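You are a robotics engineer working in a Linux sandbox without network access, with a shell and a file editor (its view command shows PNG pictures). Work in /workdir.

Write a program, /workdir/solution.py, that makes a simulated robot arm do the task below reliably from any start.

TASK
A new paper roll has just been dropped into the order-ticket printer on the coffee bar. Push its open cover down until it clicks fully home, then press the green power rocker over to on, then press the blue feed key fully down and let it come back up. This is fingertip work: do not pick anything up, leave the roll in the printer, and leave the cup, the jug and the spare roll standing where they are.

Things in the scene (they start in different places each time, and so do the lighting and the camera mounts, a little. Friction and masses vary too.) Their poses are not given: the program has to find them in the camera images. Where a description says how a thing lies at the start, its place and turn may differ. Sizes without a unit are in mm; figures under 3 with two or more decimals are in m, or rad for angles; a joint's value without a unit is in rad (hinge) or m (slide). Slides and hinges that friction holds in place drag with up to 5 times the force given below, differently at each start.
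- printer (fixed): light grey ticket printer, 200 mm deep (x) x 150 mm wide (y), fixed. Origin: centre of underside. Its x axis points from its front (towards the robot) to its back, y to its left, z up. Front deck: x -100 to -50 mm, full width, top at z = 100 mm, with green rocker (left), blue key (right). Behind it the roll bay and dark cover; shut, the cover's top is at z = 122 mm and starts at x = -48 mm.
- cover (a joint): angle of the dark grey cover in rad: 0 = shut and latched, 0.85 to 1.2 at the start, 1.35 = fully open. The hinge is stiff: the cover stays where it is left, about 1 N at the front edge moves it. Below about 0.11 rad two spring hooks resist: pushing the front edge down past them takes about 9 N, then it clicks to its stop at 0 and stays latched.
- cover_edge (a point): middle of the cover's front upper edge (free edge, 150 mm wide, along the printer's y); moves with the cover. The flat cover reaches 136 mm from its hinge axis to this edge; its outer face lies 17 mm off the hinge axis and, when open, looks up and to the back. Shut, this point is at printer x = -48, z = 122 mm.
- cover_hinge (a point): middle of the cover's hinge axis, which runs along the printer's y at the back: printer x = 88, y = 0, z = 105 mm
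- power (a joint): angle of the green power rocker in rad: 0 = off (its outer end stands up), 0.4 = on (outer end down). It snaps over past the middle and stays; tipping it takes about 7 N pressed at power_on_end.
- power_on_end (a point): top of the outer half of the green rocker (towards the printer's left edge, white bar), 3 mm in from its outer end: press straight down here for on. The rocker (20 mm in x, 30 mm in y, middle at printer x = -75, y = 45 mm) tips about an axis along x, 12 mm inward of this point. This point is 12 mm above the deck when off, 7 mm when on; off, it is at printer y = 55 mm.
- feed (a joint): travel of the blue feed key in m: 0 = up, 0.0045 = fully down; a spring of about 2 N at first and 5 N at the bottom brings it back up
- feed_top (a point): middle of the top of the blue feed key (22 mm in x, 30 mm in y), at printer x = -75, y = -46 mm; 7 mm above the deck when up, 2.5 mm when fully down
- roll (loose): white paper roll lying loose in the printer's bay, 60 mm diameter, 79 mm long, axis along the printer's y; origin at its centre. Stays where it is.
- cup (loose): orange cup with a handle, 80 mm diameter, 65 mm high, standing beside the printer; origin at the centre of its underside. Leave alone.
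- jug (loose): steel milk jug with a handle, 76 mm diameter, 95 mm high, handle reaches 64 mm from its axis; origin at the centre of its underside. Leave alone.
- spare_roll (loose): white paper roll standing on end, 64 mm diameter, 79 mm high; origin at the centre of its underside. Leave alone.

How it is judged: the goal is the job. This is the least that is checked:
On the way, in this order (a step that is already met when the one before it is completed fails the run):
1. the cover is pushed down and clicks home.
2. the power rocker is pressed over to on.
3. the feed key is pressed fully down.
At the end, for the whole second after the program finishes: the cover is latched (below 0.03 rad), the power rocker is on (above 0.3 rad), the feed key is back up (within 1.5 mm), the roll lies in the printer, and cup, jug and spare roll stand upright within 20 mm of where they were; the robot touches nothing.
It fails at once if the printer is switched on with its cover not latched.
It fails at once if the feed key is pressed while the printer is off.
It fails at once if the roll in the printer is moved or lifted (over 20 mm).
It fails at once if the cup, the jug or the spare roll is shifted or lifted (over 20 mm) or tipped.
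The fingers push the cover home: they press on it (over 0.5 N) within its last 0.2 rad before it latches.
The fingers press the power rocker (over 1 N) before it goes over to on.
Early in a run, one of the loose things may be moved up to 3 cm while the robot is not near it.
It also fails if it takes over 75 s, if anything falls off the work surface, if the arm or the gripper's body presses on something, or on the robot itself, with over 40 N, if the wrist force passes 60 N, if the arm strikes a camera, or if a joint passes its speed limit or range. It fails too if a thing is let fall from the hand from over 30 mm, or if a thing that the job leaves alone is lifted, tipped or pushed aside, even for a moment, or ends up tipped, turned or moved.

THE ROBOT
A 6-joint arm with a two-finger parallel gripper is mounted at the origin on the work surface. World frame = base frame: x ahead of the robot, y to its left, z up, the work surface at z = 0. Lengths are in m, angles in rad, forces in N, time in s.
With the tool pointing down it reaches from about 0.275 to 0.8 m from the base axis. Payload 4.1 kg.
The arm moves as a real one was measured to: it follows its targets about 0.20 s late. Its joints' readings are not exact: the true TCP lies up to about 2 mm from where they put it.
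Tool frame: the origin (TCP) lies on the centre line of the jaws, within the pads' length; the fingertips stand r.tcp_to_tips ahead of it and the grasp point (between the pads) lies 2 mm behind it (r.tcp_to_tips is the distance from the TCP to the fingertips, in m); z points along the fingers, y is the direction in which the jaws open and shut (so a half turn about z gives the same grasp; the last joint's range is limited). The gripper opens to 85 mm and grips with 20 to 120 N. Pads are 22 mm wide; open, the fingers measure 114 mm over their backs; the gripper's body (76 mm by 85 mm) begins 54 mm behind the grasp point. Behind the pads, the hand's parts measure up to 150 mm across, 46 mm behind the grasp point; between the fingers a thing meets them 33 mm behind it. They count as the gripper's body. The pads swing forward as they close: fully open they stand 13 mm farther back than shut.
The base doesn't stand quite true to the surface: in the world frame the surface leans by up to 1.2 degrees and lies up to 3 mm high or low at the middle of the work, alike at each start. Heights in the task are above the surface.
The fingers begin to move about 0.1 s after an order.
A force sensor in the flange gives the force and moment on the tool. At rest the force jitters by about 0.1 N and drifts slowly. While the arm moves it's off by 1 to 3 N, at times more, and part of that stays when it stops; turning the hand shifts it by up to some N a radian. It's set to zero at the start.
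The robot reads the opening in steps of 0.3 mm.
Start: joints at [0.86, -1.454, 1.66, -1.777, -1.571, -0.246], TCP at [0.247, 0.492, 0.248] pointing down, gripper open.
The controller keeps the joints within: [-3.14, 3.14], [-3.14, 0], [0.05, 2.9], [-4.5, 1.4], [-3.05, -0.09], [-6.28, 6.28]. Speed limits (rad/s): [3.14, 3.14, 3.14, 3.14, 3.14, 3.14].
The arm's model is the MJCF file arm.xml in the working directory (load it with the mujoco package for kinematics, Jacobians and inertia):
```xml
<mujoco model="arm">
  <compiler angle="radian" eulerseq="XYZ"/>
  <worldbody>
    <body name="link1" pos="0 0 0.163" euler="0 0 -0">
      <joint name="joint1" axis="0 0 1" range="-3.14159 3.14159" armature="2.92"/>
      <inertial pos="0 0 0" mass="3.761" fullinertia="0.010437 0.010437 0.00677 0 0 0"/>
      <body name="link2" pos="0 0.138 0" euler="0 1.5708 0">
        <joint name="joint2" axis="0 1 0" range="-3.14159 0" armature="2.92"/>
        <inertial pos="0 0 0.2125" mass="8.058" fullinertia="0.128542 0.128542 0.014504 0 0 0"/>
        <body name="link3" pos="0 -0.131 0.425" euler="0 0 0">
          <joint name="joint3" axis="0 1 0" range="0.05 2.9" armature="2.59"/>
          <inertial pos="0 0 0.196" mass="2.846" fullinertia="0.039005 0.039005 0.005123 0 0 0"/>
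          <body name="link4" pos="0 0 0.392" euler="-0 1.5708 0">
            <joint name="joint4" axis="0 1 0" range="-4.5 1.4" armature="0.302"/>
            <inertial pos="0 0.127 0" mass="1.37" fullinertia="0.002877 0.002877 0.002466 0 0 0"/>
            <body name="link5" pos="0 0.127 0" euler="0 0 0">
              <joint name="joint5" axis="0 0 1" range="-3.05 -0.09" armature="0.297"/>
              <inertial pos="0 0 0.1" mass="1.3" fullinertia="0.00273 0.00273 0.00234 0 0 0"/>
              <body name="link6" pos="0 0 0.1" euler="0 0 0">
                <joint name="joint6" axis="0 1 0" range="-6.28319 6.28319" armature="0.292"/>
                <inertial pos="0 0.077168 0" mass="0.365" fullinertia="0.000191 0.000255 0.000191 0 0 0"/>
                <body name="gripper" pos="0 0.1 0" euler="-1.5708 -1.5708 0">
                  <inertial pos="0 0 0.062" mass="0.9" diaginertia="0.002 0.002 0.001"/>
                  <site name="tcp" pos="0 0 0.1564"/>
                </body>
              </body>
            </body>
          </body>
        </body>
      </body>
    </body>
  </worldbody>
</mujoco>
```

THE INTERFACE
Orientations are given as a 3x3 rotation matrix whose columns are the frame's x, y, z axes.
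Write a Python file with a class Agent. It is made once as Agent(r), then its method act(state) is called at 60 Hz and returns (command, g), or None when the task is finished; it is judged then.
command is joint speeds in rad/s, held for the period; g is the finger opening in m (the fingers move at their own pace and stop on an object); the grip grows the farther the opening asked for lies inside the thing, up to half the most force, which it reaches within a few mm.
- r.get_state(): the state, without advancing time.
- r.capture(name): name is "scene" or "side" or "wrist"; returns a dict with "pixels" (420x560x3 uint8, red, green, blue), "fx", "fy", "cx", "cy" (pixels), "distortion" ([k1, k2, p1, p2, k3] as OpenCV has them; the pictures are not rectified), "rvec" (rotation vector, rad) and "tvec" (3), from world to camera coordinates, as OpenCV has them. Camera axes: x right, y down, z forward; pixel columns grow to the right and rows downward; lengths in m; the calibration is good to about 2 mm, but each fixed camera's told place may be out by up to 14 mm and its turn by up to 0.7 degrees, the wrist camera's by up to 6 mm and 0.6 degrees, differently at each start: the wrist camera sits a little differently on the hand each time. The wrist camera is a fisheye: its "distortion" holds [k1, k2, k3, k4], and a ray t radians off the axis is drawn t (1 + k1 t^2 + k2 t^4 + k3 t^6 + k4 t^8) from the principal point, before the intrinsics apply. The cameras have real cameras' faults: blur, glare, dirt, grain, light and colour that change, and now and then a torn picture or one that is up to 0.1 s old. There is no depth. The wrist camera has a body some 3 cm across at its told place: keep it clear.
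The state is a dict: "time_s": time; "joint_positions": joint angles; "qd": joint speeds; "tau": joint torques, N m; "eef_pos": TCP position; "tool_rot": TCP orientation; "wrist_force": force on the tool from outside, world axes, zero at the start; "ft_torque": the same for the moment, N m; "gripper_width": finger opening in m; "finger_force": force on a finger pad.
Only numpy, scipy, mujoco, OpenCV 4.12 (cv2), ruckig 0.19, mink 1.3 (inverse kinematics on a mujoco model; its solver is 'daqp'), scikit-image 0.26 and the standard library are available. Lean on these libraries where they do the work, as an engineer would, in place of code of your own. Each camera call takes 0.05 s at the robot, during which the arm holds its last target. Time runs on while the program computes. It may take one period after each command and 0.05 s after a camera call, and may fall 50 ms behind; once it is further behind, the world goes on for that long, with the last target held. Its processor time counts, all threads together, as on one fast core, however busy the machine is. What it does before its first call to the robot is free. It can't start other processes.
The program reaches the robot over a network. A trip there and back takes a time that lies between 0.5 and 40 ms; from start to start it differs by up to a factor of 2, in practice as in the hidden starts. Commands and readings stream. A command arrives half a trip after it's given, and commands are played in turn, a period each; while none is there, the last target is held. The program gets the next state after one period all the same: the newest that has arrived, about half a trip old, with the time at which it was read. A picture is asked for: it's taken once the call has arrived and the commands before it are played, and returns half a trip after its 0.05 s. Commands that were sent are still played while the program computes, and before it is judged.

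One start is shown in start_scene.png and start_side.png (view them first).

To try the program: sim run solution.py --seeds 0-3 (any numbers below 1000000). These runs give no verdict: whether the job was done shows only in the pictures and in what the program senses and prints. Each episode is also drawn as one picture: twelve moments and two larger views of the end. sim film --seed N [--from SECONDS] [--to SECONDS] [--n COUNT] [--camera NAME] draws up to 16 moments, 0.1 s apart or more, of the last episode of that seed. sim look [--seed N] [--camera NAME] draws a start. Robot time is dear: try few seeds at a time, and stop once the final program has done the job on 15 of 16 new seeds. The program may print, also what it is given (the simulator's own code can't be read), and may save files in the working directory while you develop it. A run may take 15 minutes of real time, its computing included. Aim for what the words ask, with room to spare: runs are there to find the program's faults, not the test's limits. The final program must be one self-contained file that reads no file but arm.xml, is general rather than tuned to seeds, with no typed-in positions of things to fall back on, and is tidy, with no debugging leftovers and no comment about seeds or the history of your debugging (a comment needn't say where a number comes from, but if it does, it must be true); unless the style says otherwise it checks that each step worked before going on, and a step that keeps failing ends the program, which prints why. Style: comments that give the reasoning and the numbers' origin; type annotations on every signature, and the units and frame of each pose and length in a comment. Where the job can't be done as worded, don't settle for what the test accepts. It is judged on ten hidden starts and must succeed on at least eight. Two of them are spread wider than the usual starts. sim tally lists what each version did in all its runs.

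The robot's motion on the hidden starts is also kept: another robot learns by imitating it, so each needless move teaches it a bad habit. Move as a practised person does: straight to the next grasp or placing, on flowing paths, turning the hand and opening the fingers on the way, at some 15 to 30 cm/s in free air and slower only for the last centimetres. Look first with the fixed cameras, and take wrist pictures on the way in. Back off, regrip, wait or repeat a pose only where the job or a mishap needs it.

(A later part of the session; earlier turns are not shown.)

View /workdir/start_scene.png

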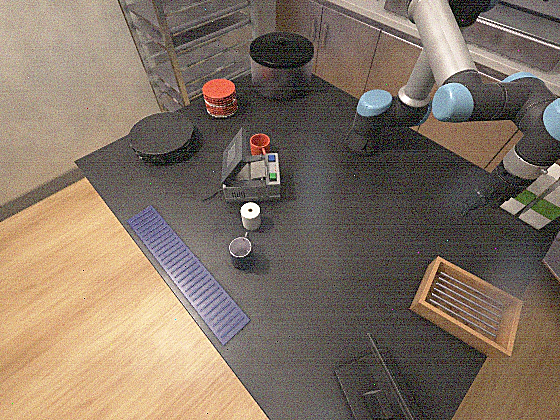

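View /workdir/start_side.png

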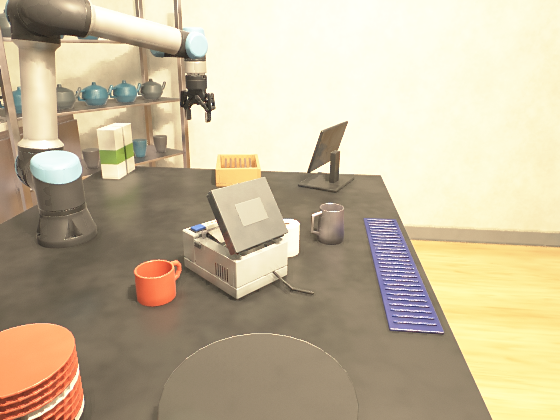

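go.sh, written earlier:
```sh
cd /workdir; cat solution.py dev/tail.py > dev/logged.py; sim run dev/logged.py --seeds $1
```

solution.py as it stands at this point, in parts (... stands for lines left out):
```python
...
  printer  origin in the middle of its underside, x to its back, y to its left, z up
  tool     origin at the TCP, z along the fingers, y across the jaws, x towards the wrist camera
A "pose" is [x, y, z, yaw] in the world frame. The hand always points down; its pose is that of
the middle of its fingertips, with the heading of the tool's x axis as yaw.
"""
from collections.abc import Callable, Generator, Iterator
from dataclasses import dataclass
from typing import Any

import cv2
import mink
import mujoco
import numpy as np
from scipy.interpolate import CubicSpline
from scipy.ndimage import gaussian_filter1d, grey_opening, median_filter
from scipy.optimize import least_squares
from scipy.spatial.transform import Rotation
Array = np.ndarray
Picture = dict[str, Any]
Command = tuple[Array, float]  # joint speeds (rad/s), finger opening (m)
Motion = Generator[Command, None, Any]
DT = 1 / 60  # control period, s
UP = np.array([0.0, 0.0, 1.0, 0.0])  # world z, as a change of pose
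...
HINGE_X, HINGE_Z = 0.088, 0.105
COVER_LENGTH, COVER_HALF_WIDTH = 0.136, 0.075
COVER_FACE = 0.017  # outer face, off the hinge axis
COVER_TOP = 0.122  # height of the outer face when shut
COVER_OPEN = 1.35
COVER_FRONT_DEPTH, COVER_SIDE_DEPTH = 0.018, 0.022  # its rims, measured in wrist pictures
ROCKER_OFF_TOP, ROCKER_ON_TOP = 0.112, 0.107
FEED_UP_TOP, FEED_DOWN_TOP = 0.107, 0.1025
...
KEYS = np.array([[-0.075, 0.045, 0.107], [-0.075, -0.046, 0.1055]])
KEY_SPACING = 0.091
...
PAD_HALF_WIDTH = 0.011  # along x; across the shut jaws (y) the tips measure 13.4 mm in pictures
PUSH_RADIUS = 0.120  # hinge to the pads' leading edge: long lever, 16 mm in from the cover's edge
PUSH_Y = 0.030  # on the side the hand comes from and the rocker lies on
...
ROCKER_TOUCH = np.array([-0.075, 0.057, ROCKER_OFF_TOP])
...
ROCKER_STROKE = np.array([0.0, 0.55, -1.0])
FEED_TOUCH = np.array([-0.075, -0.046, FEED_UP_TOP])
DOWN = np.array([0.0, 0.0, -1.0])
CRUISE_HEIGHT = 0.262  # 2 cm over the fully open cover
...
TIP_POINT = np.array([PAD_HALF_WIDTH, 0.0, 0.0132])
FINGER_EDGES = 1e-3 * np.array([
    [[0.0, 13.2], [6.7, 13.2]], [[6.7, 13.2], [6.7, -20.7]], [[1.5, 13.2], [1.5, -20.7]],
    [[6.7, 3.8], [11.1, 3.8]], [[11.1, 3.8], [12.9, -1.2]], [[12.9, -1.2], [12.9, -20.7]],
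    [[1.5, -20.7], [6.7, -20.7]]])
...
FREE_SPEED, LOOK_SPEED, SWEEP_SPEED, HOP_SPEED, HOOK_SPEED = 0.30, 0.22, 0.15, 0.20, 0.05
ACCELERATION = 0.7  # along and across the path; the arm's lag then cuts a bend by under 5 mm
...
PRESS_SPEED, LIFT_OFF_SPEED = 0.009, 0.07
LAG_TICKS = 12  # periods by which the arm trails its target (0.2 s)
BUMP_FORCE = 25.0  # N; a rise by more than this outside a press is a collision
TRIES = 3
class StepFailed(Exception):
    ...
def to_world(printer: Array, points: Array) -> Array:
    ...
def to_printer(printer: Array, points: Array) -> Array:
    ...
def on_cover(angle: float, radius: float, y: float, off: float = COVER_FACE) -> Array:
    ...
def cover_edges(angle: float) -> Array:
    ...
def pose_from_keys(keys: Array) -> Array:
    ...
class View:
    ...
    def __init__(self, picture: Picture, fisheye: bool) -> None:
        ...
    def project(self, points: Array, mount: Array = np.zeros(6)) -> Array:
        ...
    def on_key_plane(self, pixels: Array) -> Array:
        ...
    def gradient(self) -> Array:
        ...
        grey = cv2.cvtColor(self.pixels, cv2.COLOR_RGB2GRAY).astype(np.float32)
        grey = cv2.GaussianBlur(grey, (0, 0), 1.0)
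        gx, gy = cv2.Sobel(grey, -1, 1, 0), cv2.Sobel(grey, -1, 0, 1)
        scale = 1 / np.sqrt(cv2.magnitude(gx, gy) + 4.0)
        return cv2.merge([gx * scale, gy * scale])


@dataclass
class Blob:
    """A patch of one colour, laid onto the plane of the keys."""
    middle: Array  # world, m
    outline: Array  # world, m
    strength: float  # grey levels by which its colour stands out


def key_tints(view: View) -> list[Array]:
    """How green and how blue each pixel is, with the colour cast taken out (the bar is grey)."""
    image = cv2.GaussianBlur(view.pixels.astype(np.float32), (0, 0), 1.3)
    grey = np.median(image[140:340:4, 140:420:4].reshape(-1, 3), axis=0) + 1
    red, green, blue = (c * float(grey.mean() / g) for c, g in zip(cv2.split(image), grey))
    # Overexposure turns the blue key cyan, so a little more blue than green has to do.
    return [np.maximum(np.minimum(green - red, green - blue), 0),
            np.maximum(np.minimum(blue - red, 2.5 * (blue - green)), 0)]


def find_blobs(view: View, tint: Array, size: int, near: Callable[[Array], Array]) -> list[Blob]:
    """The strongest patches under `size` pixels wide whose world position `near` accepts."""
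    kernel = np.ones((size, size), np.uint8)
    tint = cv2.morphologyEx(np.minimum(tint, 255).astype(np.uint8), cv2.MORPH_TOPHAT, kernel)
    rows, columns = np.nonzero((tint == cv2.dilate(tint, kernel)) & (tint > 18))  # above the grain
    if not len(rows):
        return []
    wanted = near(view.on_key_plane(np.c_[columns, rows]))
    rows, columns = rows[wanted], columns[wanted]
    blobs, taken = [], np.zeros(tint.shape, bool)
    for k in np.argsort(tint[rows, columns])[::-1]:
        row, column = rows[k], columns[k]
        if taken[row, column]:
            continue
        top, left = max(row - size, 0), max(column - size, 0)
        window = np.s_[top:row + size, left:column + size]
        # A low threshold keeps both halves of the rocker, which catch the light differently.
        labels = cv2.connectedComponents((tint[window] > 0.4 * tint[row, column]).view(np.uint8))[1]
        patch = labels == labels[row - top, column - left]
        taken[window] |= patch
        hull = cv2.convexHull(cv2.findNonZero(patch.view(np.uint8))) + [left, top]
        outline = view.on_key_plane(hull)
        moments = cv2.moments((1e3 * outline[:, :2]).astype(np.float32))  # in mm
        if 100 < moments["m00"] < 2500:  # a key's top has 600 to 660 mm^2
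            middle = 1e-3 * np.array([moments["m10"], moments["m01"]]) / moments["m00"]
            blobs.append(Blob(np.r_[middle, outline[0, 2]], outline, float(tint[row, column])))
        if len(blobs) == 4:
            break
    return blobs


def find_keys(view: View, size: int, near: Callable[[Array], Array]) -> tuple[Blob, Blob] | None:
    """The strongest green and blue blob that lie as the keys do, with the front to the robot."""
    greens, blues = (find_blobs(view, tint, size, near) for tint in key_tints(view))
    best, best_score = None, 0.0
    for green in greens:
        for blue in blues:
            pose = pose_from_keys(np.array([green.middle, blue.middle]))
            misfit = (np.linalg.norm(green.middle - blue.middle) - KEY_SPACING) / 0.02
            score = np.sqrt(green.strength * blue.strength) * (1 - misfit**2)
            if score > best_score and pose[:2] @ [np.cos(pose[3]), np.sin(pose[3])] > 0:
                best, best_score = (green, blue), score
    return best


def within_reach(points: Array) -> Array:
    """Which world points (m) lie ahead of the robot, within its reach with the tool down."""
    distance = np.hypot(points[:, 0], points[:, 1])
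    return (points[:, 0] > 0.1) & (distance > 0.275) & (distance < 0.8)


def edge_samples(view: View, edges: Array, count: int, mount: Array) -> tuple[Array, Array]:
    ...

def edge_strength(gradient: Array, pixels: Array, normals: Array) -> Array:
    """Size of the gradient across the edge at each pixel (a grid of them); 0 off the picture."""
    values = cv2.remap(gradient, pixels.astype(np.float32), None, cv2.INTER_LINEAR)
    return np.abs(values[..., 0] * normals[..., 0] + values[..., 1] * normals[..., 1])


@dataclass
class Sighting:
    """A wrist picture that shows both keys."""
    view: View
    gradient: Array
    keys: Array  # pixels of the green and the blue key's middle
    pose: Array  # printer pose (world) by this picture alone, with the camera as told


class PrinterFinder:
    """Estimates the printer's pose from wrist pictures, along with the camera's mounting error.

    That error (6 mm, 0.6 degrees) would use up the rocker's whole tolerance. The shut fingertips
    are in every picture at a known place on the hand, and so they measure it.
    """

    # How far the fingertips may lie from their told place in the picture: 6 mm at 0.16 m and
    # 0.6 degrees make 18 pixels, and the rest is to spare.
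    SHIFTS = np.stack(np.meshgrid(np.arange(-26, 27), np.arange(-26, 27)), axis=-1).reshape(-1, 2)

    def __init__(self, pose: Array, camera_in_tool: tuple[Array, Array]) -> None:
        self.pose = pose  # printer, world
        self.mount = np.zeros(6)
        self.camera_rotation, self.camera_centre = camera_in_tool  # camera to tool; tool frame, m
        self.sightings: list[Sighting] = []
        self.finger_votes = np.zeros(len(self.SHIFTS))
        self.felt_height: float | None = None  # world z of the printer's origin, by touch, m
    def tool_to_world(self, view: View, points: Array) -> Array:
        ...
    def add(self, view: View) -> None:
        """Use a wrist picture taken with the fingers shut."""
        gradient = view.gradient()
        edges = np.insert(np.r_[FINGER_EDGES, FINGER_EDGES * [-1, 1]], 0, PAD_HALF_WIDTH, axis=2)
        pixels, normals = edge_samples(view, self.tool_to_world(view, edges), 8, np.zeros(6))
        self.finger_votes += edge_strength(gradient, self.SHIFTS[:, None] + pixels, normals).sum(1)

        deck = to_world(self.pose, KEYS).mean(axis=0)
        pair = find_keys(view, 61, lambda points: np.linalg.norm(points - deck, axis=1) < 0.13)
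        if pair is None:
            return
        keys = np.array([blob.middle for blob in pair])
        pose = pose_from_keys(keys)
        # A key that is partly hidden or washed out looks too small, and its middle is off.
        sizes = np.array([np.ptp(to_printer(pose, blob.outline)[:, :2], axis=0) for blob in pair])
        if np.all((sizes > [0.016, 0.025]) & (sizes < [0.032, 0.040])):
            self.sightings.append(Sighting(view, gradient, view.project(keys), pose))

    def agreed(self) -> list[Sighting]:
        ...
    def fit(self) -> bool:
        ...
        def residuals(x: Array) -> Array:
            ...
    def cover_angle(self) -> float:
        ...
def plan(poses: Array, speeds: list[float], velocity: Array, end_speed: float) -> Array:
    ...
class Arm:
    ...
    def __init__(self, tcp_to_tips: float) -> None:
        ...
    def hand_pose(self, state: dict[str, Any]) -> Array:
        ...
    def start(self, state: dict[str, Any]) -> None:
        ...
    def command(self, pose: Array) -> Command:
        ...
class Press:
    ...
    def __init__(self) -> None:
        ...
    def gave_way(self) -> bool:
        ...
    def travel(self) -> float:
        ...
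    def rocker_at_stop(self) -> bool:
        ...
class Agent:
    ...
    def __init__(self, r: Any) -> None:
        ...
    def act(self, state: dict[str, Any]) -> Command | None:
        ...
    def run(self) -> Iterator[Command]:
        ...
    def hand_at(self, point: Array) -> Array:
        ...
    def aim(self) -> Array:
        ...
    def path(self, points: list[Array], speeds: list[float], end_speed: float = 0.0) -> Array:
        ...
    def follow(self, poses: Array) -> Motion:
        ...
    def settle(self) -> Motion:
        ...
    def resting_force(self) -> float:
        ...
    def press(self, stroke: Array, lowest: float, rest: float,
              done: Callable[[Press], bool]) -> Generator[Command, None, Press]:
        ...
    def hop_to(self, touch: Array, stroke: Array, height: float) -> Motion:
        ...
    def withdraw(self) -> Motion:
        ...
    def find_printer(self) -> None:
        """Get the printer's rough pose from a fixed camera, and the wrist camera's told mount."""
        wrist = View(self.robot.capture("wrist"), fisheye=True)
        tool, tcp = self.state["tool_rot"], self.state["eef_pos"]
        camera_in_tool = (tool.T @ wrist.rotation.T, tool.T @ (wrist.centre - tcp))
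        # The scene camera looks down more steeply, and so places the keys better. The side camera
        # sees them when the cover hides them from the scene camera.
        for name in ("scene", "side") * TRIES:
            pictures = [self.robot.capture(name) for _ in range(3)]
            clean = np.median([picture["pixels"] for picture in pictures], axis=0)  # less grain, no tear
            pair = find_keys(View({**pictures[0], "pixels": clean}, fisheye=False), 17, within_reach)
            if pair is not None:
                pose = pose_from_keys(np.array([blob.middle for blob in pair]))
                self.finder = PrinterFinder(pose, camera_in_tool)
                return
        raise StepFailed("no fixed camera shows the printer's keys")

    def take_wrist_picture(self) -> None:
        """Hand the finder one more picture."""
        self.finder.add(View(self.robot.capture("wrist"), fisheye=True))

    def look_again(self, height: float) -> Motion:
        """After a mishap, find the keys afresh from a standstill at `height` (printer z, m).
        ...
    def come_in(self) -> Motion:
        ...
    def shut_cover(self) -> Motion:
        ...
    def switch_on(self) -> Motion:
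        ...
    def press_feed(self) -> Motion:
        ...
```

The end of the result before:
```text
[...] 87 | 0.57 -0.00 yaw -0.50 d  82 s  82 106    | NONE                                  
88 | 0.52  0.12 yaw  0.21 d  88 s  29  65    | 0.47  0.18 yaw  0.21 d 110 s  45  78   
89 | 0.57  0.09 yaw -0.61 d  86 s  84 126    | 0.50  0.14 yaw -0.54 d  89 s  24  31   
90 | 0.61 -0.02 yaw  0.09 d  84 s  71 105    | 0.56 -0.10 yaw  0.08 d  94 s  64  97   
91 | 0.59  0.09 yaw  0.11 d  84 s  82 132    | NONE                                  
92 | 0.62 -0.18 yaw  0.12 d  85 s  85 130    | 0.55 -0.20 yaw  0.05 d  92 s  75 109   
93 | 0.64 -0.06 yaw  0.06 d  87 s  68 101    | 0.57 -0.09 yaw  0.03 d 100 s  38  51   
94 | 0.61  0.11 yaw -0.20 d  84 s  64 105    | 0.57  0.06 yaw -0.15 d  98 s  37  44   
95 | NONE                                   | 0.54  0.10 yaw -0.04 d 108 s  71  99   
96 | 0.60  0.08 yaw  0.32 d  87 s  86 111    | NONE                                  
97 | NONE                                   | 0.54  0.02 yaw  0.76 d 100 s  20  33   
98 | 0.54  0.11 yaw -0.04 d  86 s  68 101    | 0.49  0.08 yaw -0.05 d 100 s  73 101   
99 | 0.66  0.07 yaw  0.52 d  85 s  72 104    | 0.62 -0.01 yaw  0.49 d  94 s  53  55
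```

```bash
cd /workdir; python -c "
import cv2,numpy as np
R=[]
for c,(x,y),S in (('scene',(190,110),(44,60,95,97,76,68)),('side',(170,140),(44,97,42,63,70,87))):
  R.append(np.hstack([cv2.resize(cv2.imread('data/look/%s_%d.png'%(c,s))[y:y+180,x:x+160],None,fx=2,fy=2,interpolation=cv2.INTER_CUBIC) for s in S]))
cv2.imwrite('data/m.png',np.vstack(R))"
```

View /workdir/data/m.png

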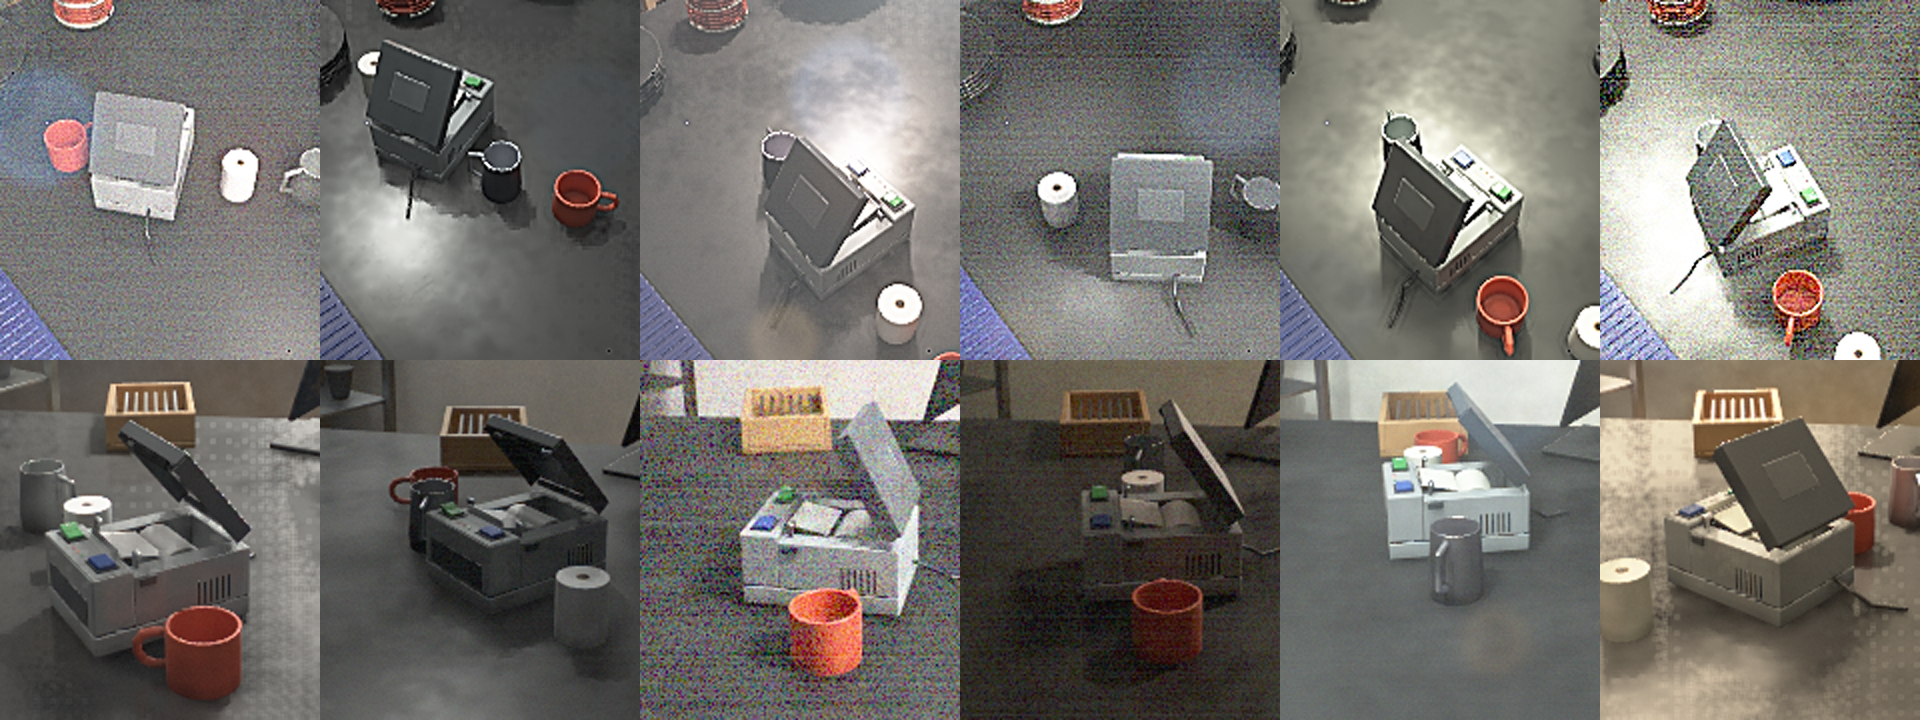

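```bash
cd /workdir; python - <<'E'
s=open('solution.py').read()
def rep(a,b):
    global s
    assert s.count(a)==1,a
    s=s.replace(a,b)
rep('& (tint > 18))  # above the grain','& (tint > 9))')
a=s.index('def find_keys(');b=s.index('def within_reach')
s=s[:a]+'''@dataclass
class KeyPair:
    """A green and a blue blob that may be the keys."""
    blobs: tuple[Blob, Blob]
    pose: Array  # of the printer, world
    score: float  # grey levels; mostly the fainter blob's strength, less for a wrong spacing


def find_keys(view: View, size: int, near: Callable[[Array], Array]) -> KeyPair | None:
    """The best green and blue blob that lie as the keys do, with the front to the robot."""
    greens, blues = (find_blobs(view, tint, size, near) for tint in key_tints(view))
    pairs = []
    for green, blue in product(greens, blues):
        pose = pose_from_keys(np.array([green.middle, blue.middle]))
        misfit = (np.linalg.norm(green.middle - blue.middle) - KEY_SPACING) / 0.03
        score = 2 / (1 / green.strength + 1 / blue.strength) * (1 - misfit**2)
        if score > 10 and pose[:2] @ [np.cos(pose[3]), np.sin(pose[3])] > 0:
            pairs.append(KeyPair((green, blue), pose, score))
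    return max(pairs, key=lambda pair: pair.score, default=None)


'''+s[b:]
rep('from typing','from itertools import product\nfrom typing')
rep('''        keys = np.array([blob.middle for blob in pair])
        pose = pose_from_keys(keys)
''','''        keys, pose = np.array([blob.middle for blob in pair.blobs]), pair.pose
''')
rep('axis=0) for blob in pair])','axis=0) for blob in pair.blobs])')
a=s.index('        # The scene camera looks down more');b=s.index('    def take_wrist')
s=s[:a]+'''        # The scene camera looks down more steeply, and so places the keys better. The side camera
        # helps out when the cover or glare hides them: grain alone can score up to about 25.
        for _ in range(TRIES):
            pairs = []
            for name in ("scene", "side"):
                pictures = [self.robot.capture(name) for _ in range(3)]
                pixels = np.median([p["pixels"] for p in pictures], axis=0)  # less grain, no tear
                view = View({**pictures[0], "pixels": pixels}, fisheye=False)
                if pair := find_keys(view, 17, within_reach):
                    pairs.append(pair)
                    if pair.score > 35:
                        break
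            if pairs:
                self.finder = PrinterFinder(max(pairs, key=lambda p: p.score).pose, camera_in_tool)
                return
        raise StepFailed("no fixed camera shows the printer's keys")

'''+s[b:]
open('solution.py','w').write(s)
E
cat > dev/off2.py <<'E'
import sys;sys.path.insert(0,'.')
import pickle,glob
from solution import *
d=pickle.load(open(sorted(glob.glob('data/g_*'))[0],'rb'))
for s in range(10,100):
    P=[find_keys(View({**d[n],'pixels':cv2.imread('data/look/%s_%d.png'%(n,s))[...,::-1]},False),17,within_reach) for n in('scene','side')]
    if None in P or min(p.score for p in P)<35 or np.linalg.norm(P[0].pose[:2]-P[1].pose[:2])>.13: print(s,[p and (p.pose[[0,1,3]].round(2).tolist(),round(p.score)) for p in P])
E
python dev/off2.py; for s in 44 97 63; do sh dev/go.sh $s; done
inj(){ cat solution.py dev/tail.py > dev/inj.py; printf "$1\n" >> dev/inj.py; sim run dev/inj.py --seeds $2; }
inj "ROCKER_TOUCH[1]-=.009" 4
inj "ROCKER_TOUCH[1]+=.010" 5
python dev/plot.py 5; python dev/ang.py 5
```

View /workdir/data/m.png

View /workdir/data/m2.png

```text
10 [([0.57, -0.12, -0.09], 88), ([0.51, -0.11, -0.03], 35)]
13 [([0.59, 0.1, 0.1], 99), ([0.53, 0.18, 0.06], 12)]
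17 [([0.59, -0.09, 0.15], 92), None]
24 [([0.54, 0.06, 0.15], 104), ([0.5, 0.09, 0.19], 27)]
31 [([0.62, -0.14, -0.34], 76), ([0.57, -0.16, -0.35], 29)]
37 [([0.61, 0.1, 0.28], 91), ([0.54, 0.12, 0.24], 22)]
40 [([0.62, 0.06, -0.43], 98), ([0.55, 0.02, -0.42], 29)]
42 [([0.59, 0.01, -0.03], 81), ([0.53, 0.01, -0.03], 35)]
44 [([0.21, 0.48, -0.08], 10), ([0.49, -0.08, 0.61], 37)]
47 [([0.67, 0.02, -0.36], 86), ([0.59, 0.04, -0.4], 34)]
58 [([0.55, -0.02, -0.5], 94), ([0.55, 0.0, -0.48], 28)]
60 [None, ([0.5, -0.2, 0.37], 77)]
63 [([0.61, 0.02, 0.28], 65), ([0.53, 0.04, 0.25], 18)]
67 [([0.6, 0.0, -0.36], 92), ([0.57, -0.01, -0.28], 27)]
71 [([0.6, -0.03, 0.26], 80), ([0.58, -0.08, 0.28], 11)]
77 [([0.55, 0.08, -0.32], 96), ([0.51, 0.04, -0.27], 34)]
78 [([0.6, 0.09, 0.57], 92), ([0.58, 0.07, 0.5], 31)]
79 [([0.58, -0.11, 0.06], 93), ([0.51, -0.08, 0.04], 31)]
84 [([0.62, 0.11, 0.12], 92), ([0.57, 0.04, 0.06], 35)]
86 [([0.61, -0.16, -0.01], 93), ([0.55, -0.21, 0.03], 22)]
87 [([0.57, -0.0, -0.5], 85), None]
88 [([0.52, 0.12, 0.21], 40), ([0.47, 0.18, 0.21], 35)]
89 [([0.57, 0.09, -0.61], 97), ([0.5, 0.14, -0.54], 27)]
91 [([0.59, 0.09, 0.11], 96), ([0.52, 0.12, 0.08], 18)]
95 [([0.56, 0.08, 0.01], 16), ([0.54, 0.1, -0.04], 55)]
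96 [([0.6, 0.08, 0.32], 95), None]
97 [([0.55, 0.06, 0.85], 16), ([0.54, 0.02, 0.76], 23)]
seed 44: ran (11.47 s)
  peaks (forces smoothed over 0.04 s; joint_speed as a share of its limit): {'wrist_N': 27.79, 'joint_speed': 0.28}
  printed:
    press 120.4 20.5 True 18.5
    press 106.8 9.2 True 5.1
    press 101.2 12.2 False 1.3
    Done: cover latched, power on, feed key pressed.
    data/r_1799220670064.pkl pose [ 507.9 -106.8   -3.3  649.7] mount [ 3.9 -4.7  0.7  2.1  2.2  0.7] seen 3 3 ang 0.92
seed 44 drawn, picture: /workdir/pics/film_12_44.png
1 run
seed 97: ran (10.52 s)
  peaks (forces smoothed over 0.04 s; joint_speed as a share of its limit): {'wrist_N': 26.21, 'joint_speed': 0.24}
  printed:
    press 125.9 20.5 True 13.2
    press 106.3 9.6 True 5.5
    press 101.2 11.2 False 1.8
    Done: cover latched, power on, feed key pressed.
    data/r_1799220680322.pkl pose [530.   40.3  -1.9 829. ] mount [-1.2 -1.6 -4.4 -1.1  5.8  2.5] seen 3 3 ang 0.92
seed 97 drawn, picture: /workdir/pics/film_13_97.png
1 run
seed 63: ran (10.55 s)
  peaks (forces smoothed over 0.04 s; joint_speed as a share of its limit): {'wrist_N': 27.75, 'joint_speed': 0.19}
  printed:
    press 124.4 20.6 True 14.7
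    press 106.9 8.6 True 5.3
    press 101.3 10.6 False 2.9
    Done: cover latched, power on, feed key pressed.
    data/r_1799220691154.pkl pose [555.4  25.   -1.8 222.6] mount [ 2.4 -3.3 -2.5  0.3  4.2  0.8] seen 3 2 ang 0.99
seed 63 drawn, picture: /workdir/pics/film_14_63.png
1 run
seed 4: ran (14.12 s)
  peaks (forces smoothed over 0.04 s; joint_speed as a share of its limit): {'wrist_N': 31.1, 'joint_speed': 0.19}
  printed:
    press 124.5 19.6 True 11.7
    press 108.3 9.5 True 3.0
    press 107.5 21.3 False 0.4
    press 101.6 10.7 False 2.1
    Done: cover latched, power on, feed key pressed.
    data/r_1799220704820.pkl pose [ 617.7    1.8   -2.  -321.9] mount [-0.4  0.8 -3.1 -0.6  0.3  0.2] seen 3 3 ang 0.97
seed 4 drawn, picture: /workdir/pics/film_15_4.png
1 run
seed 5: ran (14.98 s)
  peaks (forces smoothed over 0.04 s; joint_speed as a share of its limit): {'wrist_N': 25.78, 'joint_speed': 0.2}
  printed:
    press 123.3 19.3 True 16.0
    press 102.6 -0.4 False 0.0
    press 106.6 9.8 True 5.9
    press 101.6 12.2 False 1.7
    Done: cover latched, power on, feed key pressed.
    data/r_1799220718722.pkl pose [ 574.5   19.1   -1.8 -419.1] mount [-2.   2.5 -5.5 -1.6  0.   0.4] seen 3 3 ang 0.8
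seed 5 drawn, picture: /workdir/pics/film_16_5.png
1 run
data/r_1799220670064.pkl slow ticks [(0, 0.08), (119, 0.017), (126, 0.018)]
data/r_1799220680322.pkl slow ticks [(0, 0.068)]
data/r_1799220691154.pkl slow ticks [(0, 0.035), (99, 0.018), (106, 0.018)]
data/r_1799220704820.pkl slow ticks [(0, 0.036), (119, 0.018), (463, 0.045)]
data/r_1799220718722.pkl slow ticks [(0, 0.049), (505, 0.048)]
```

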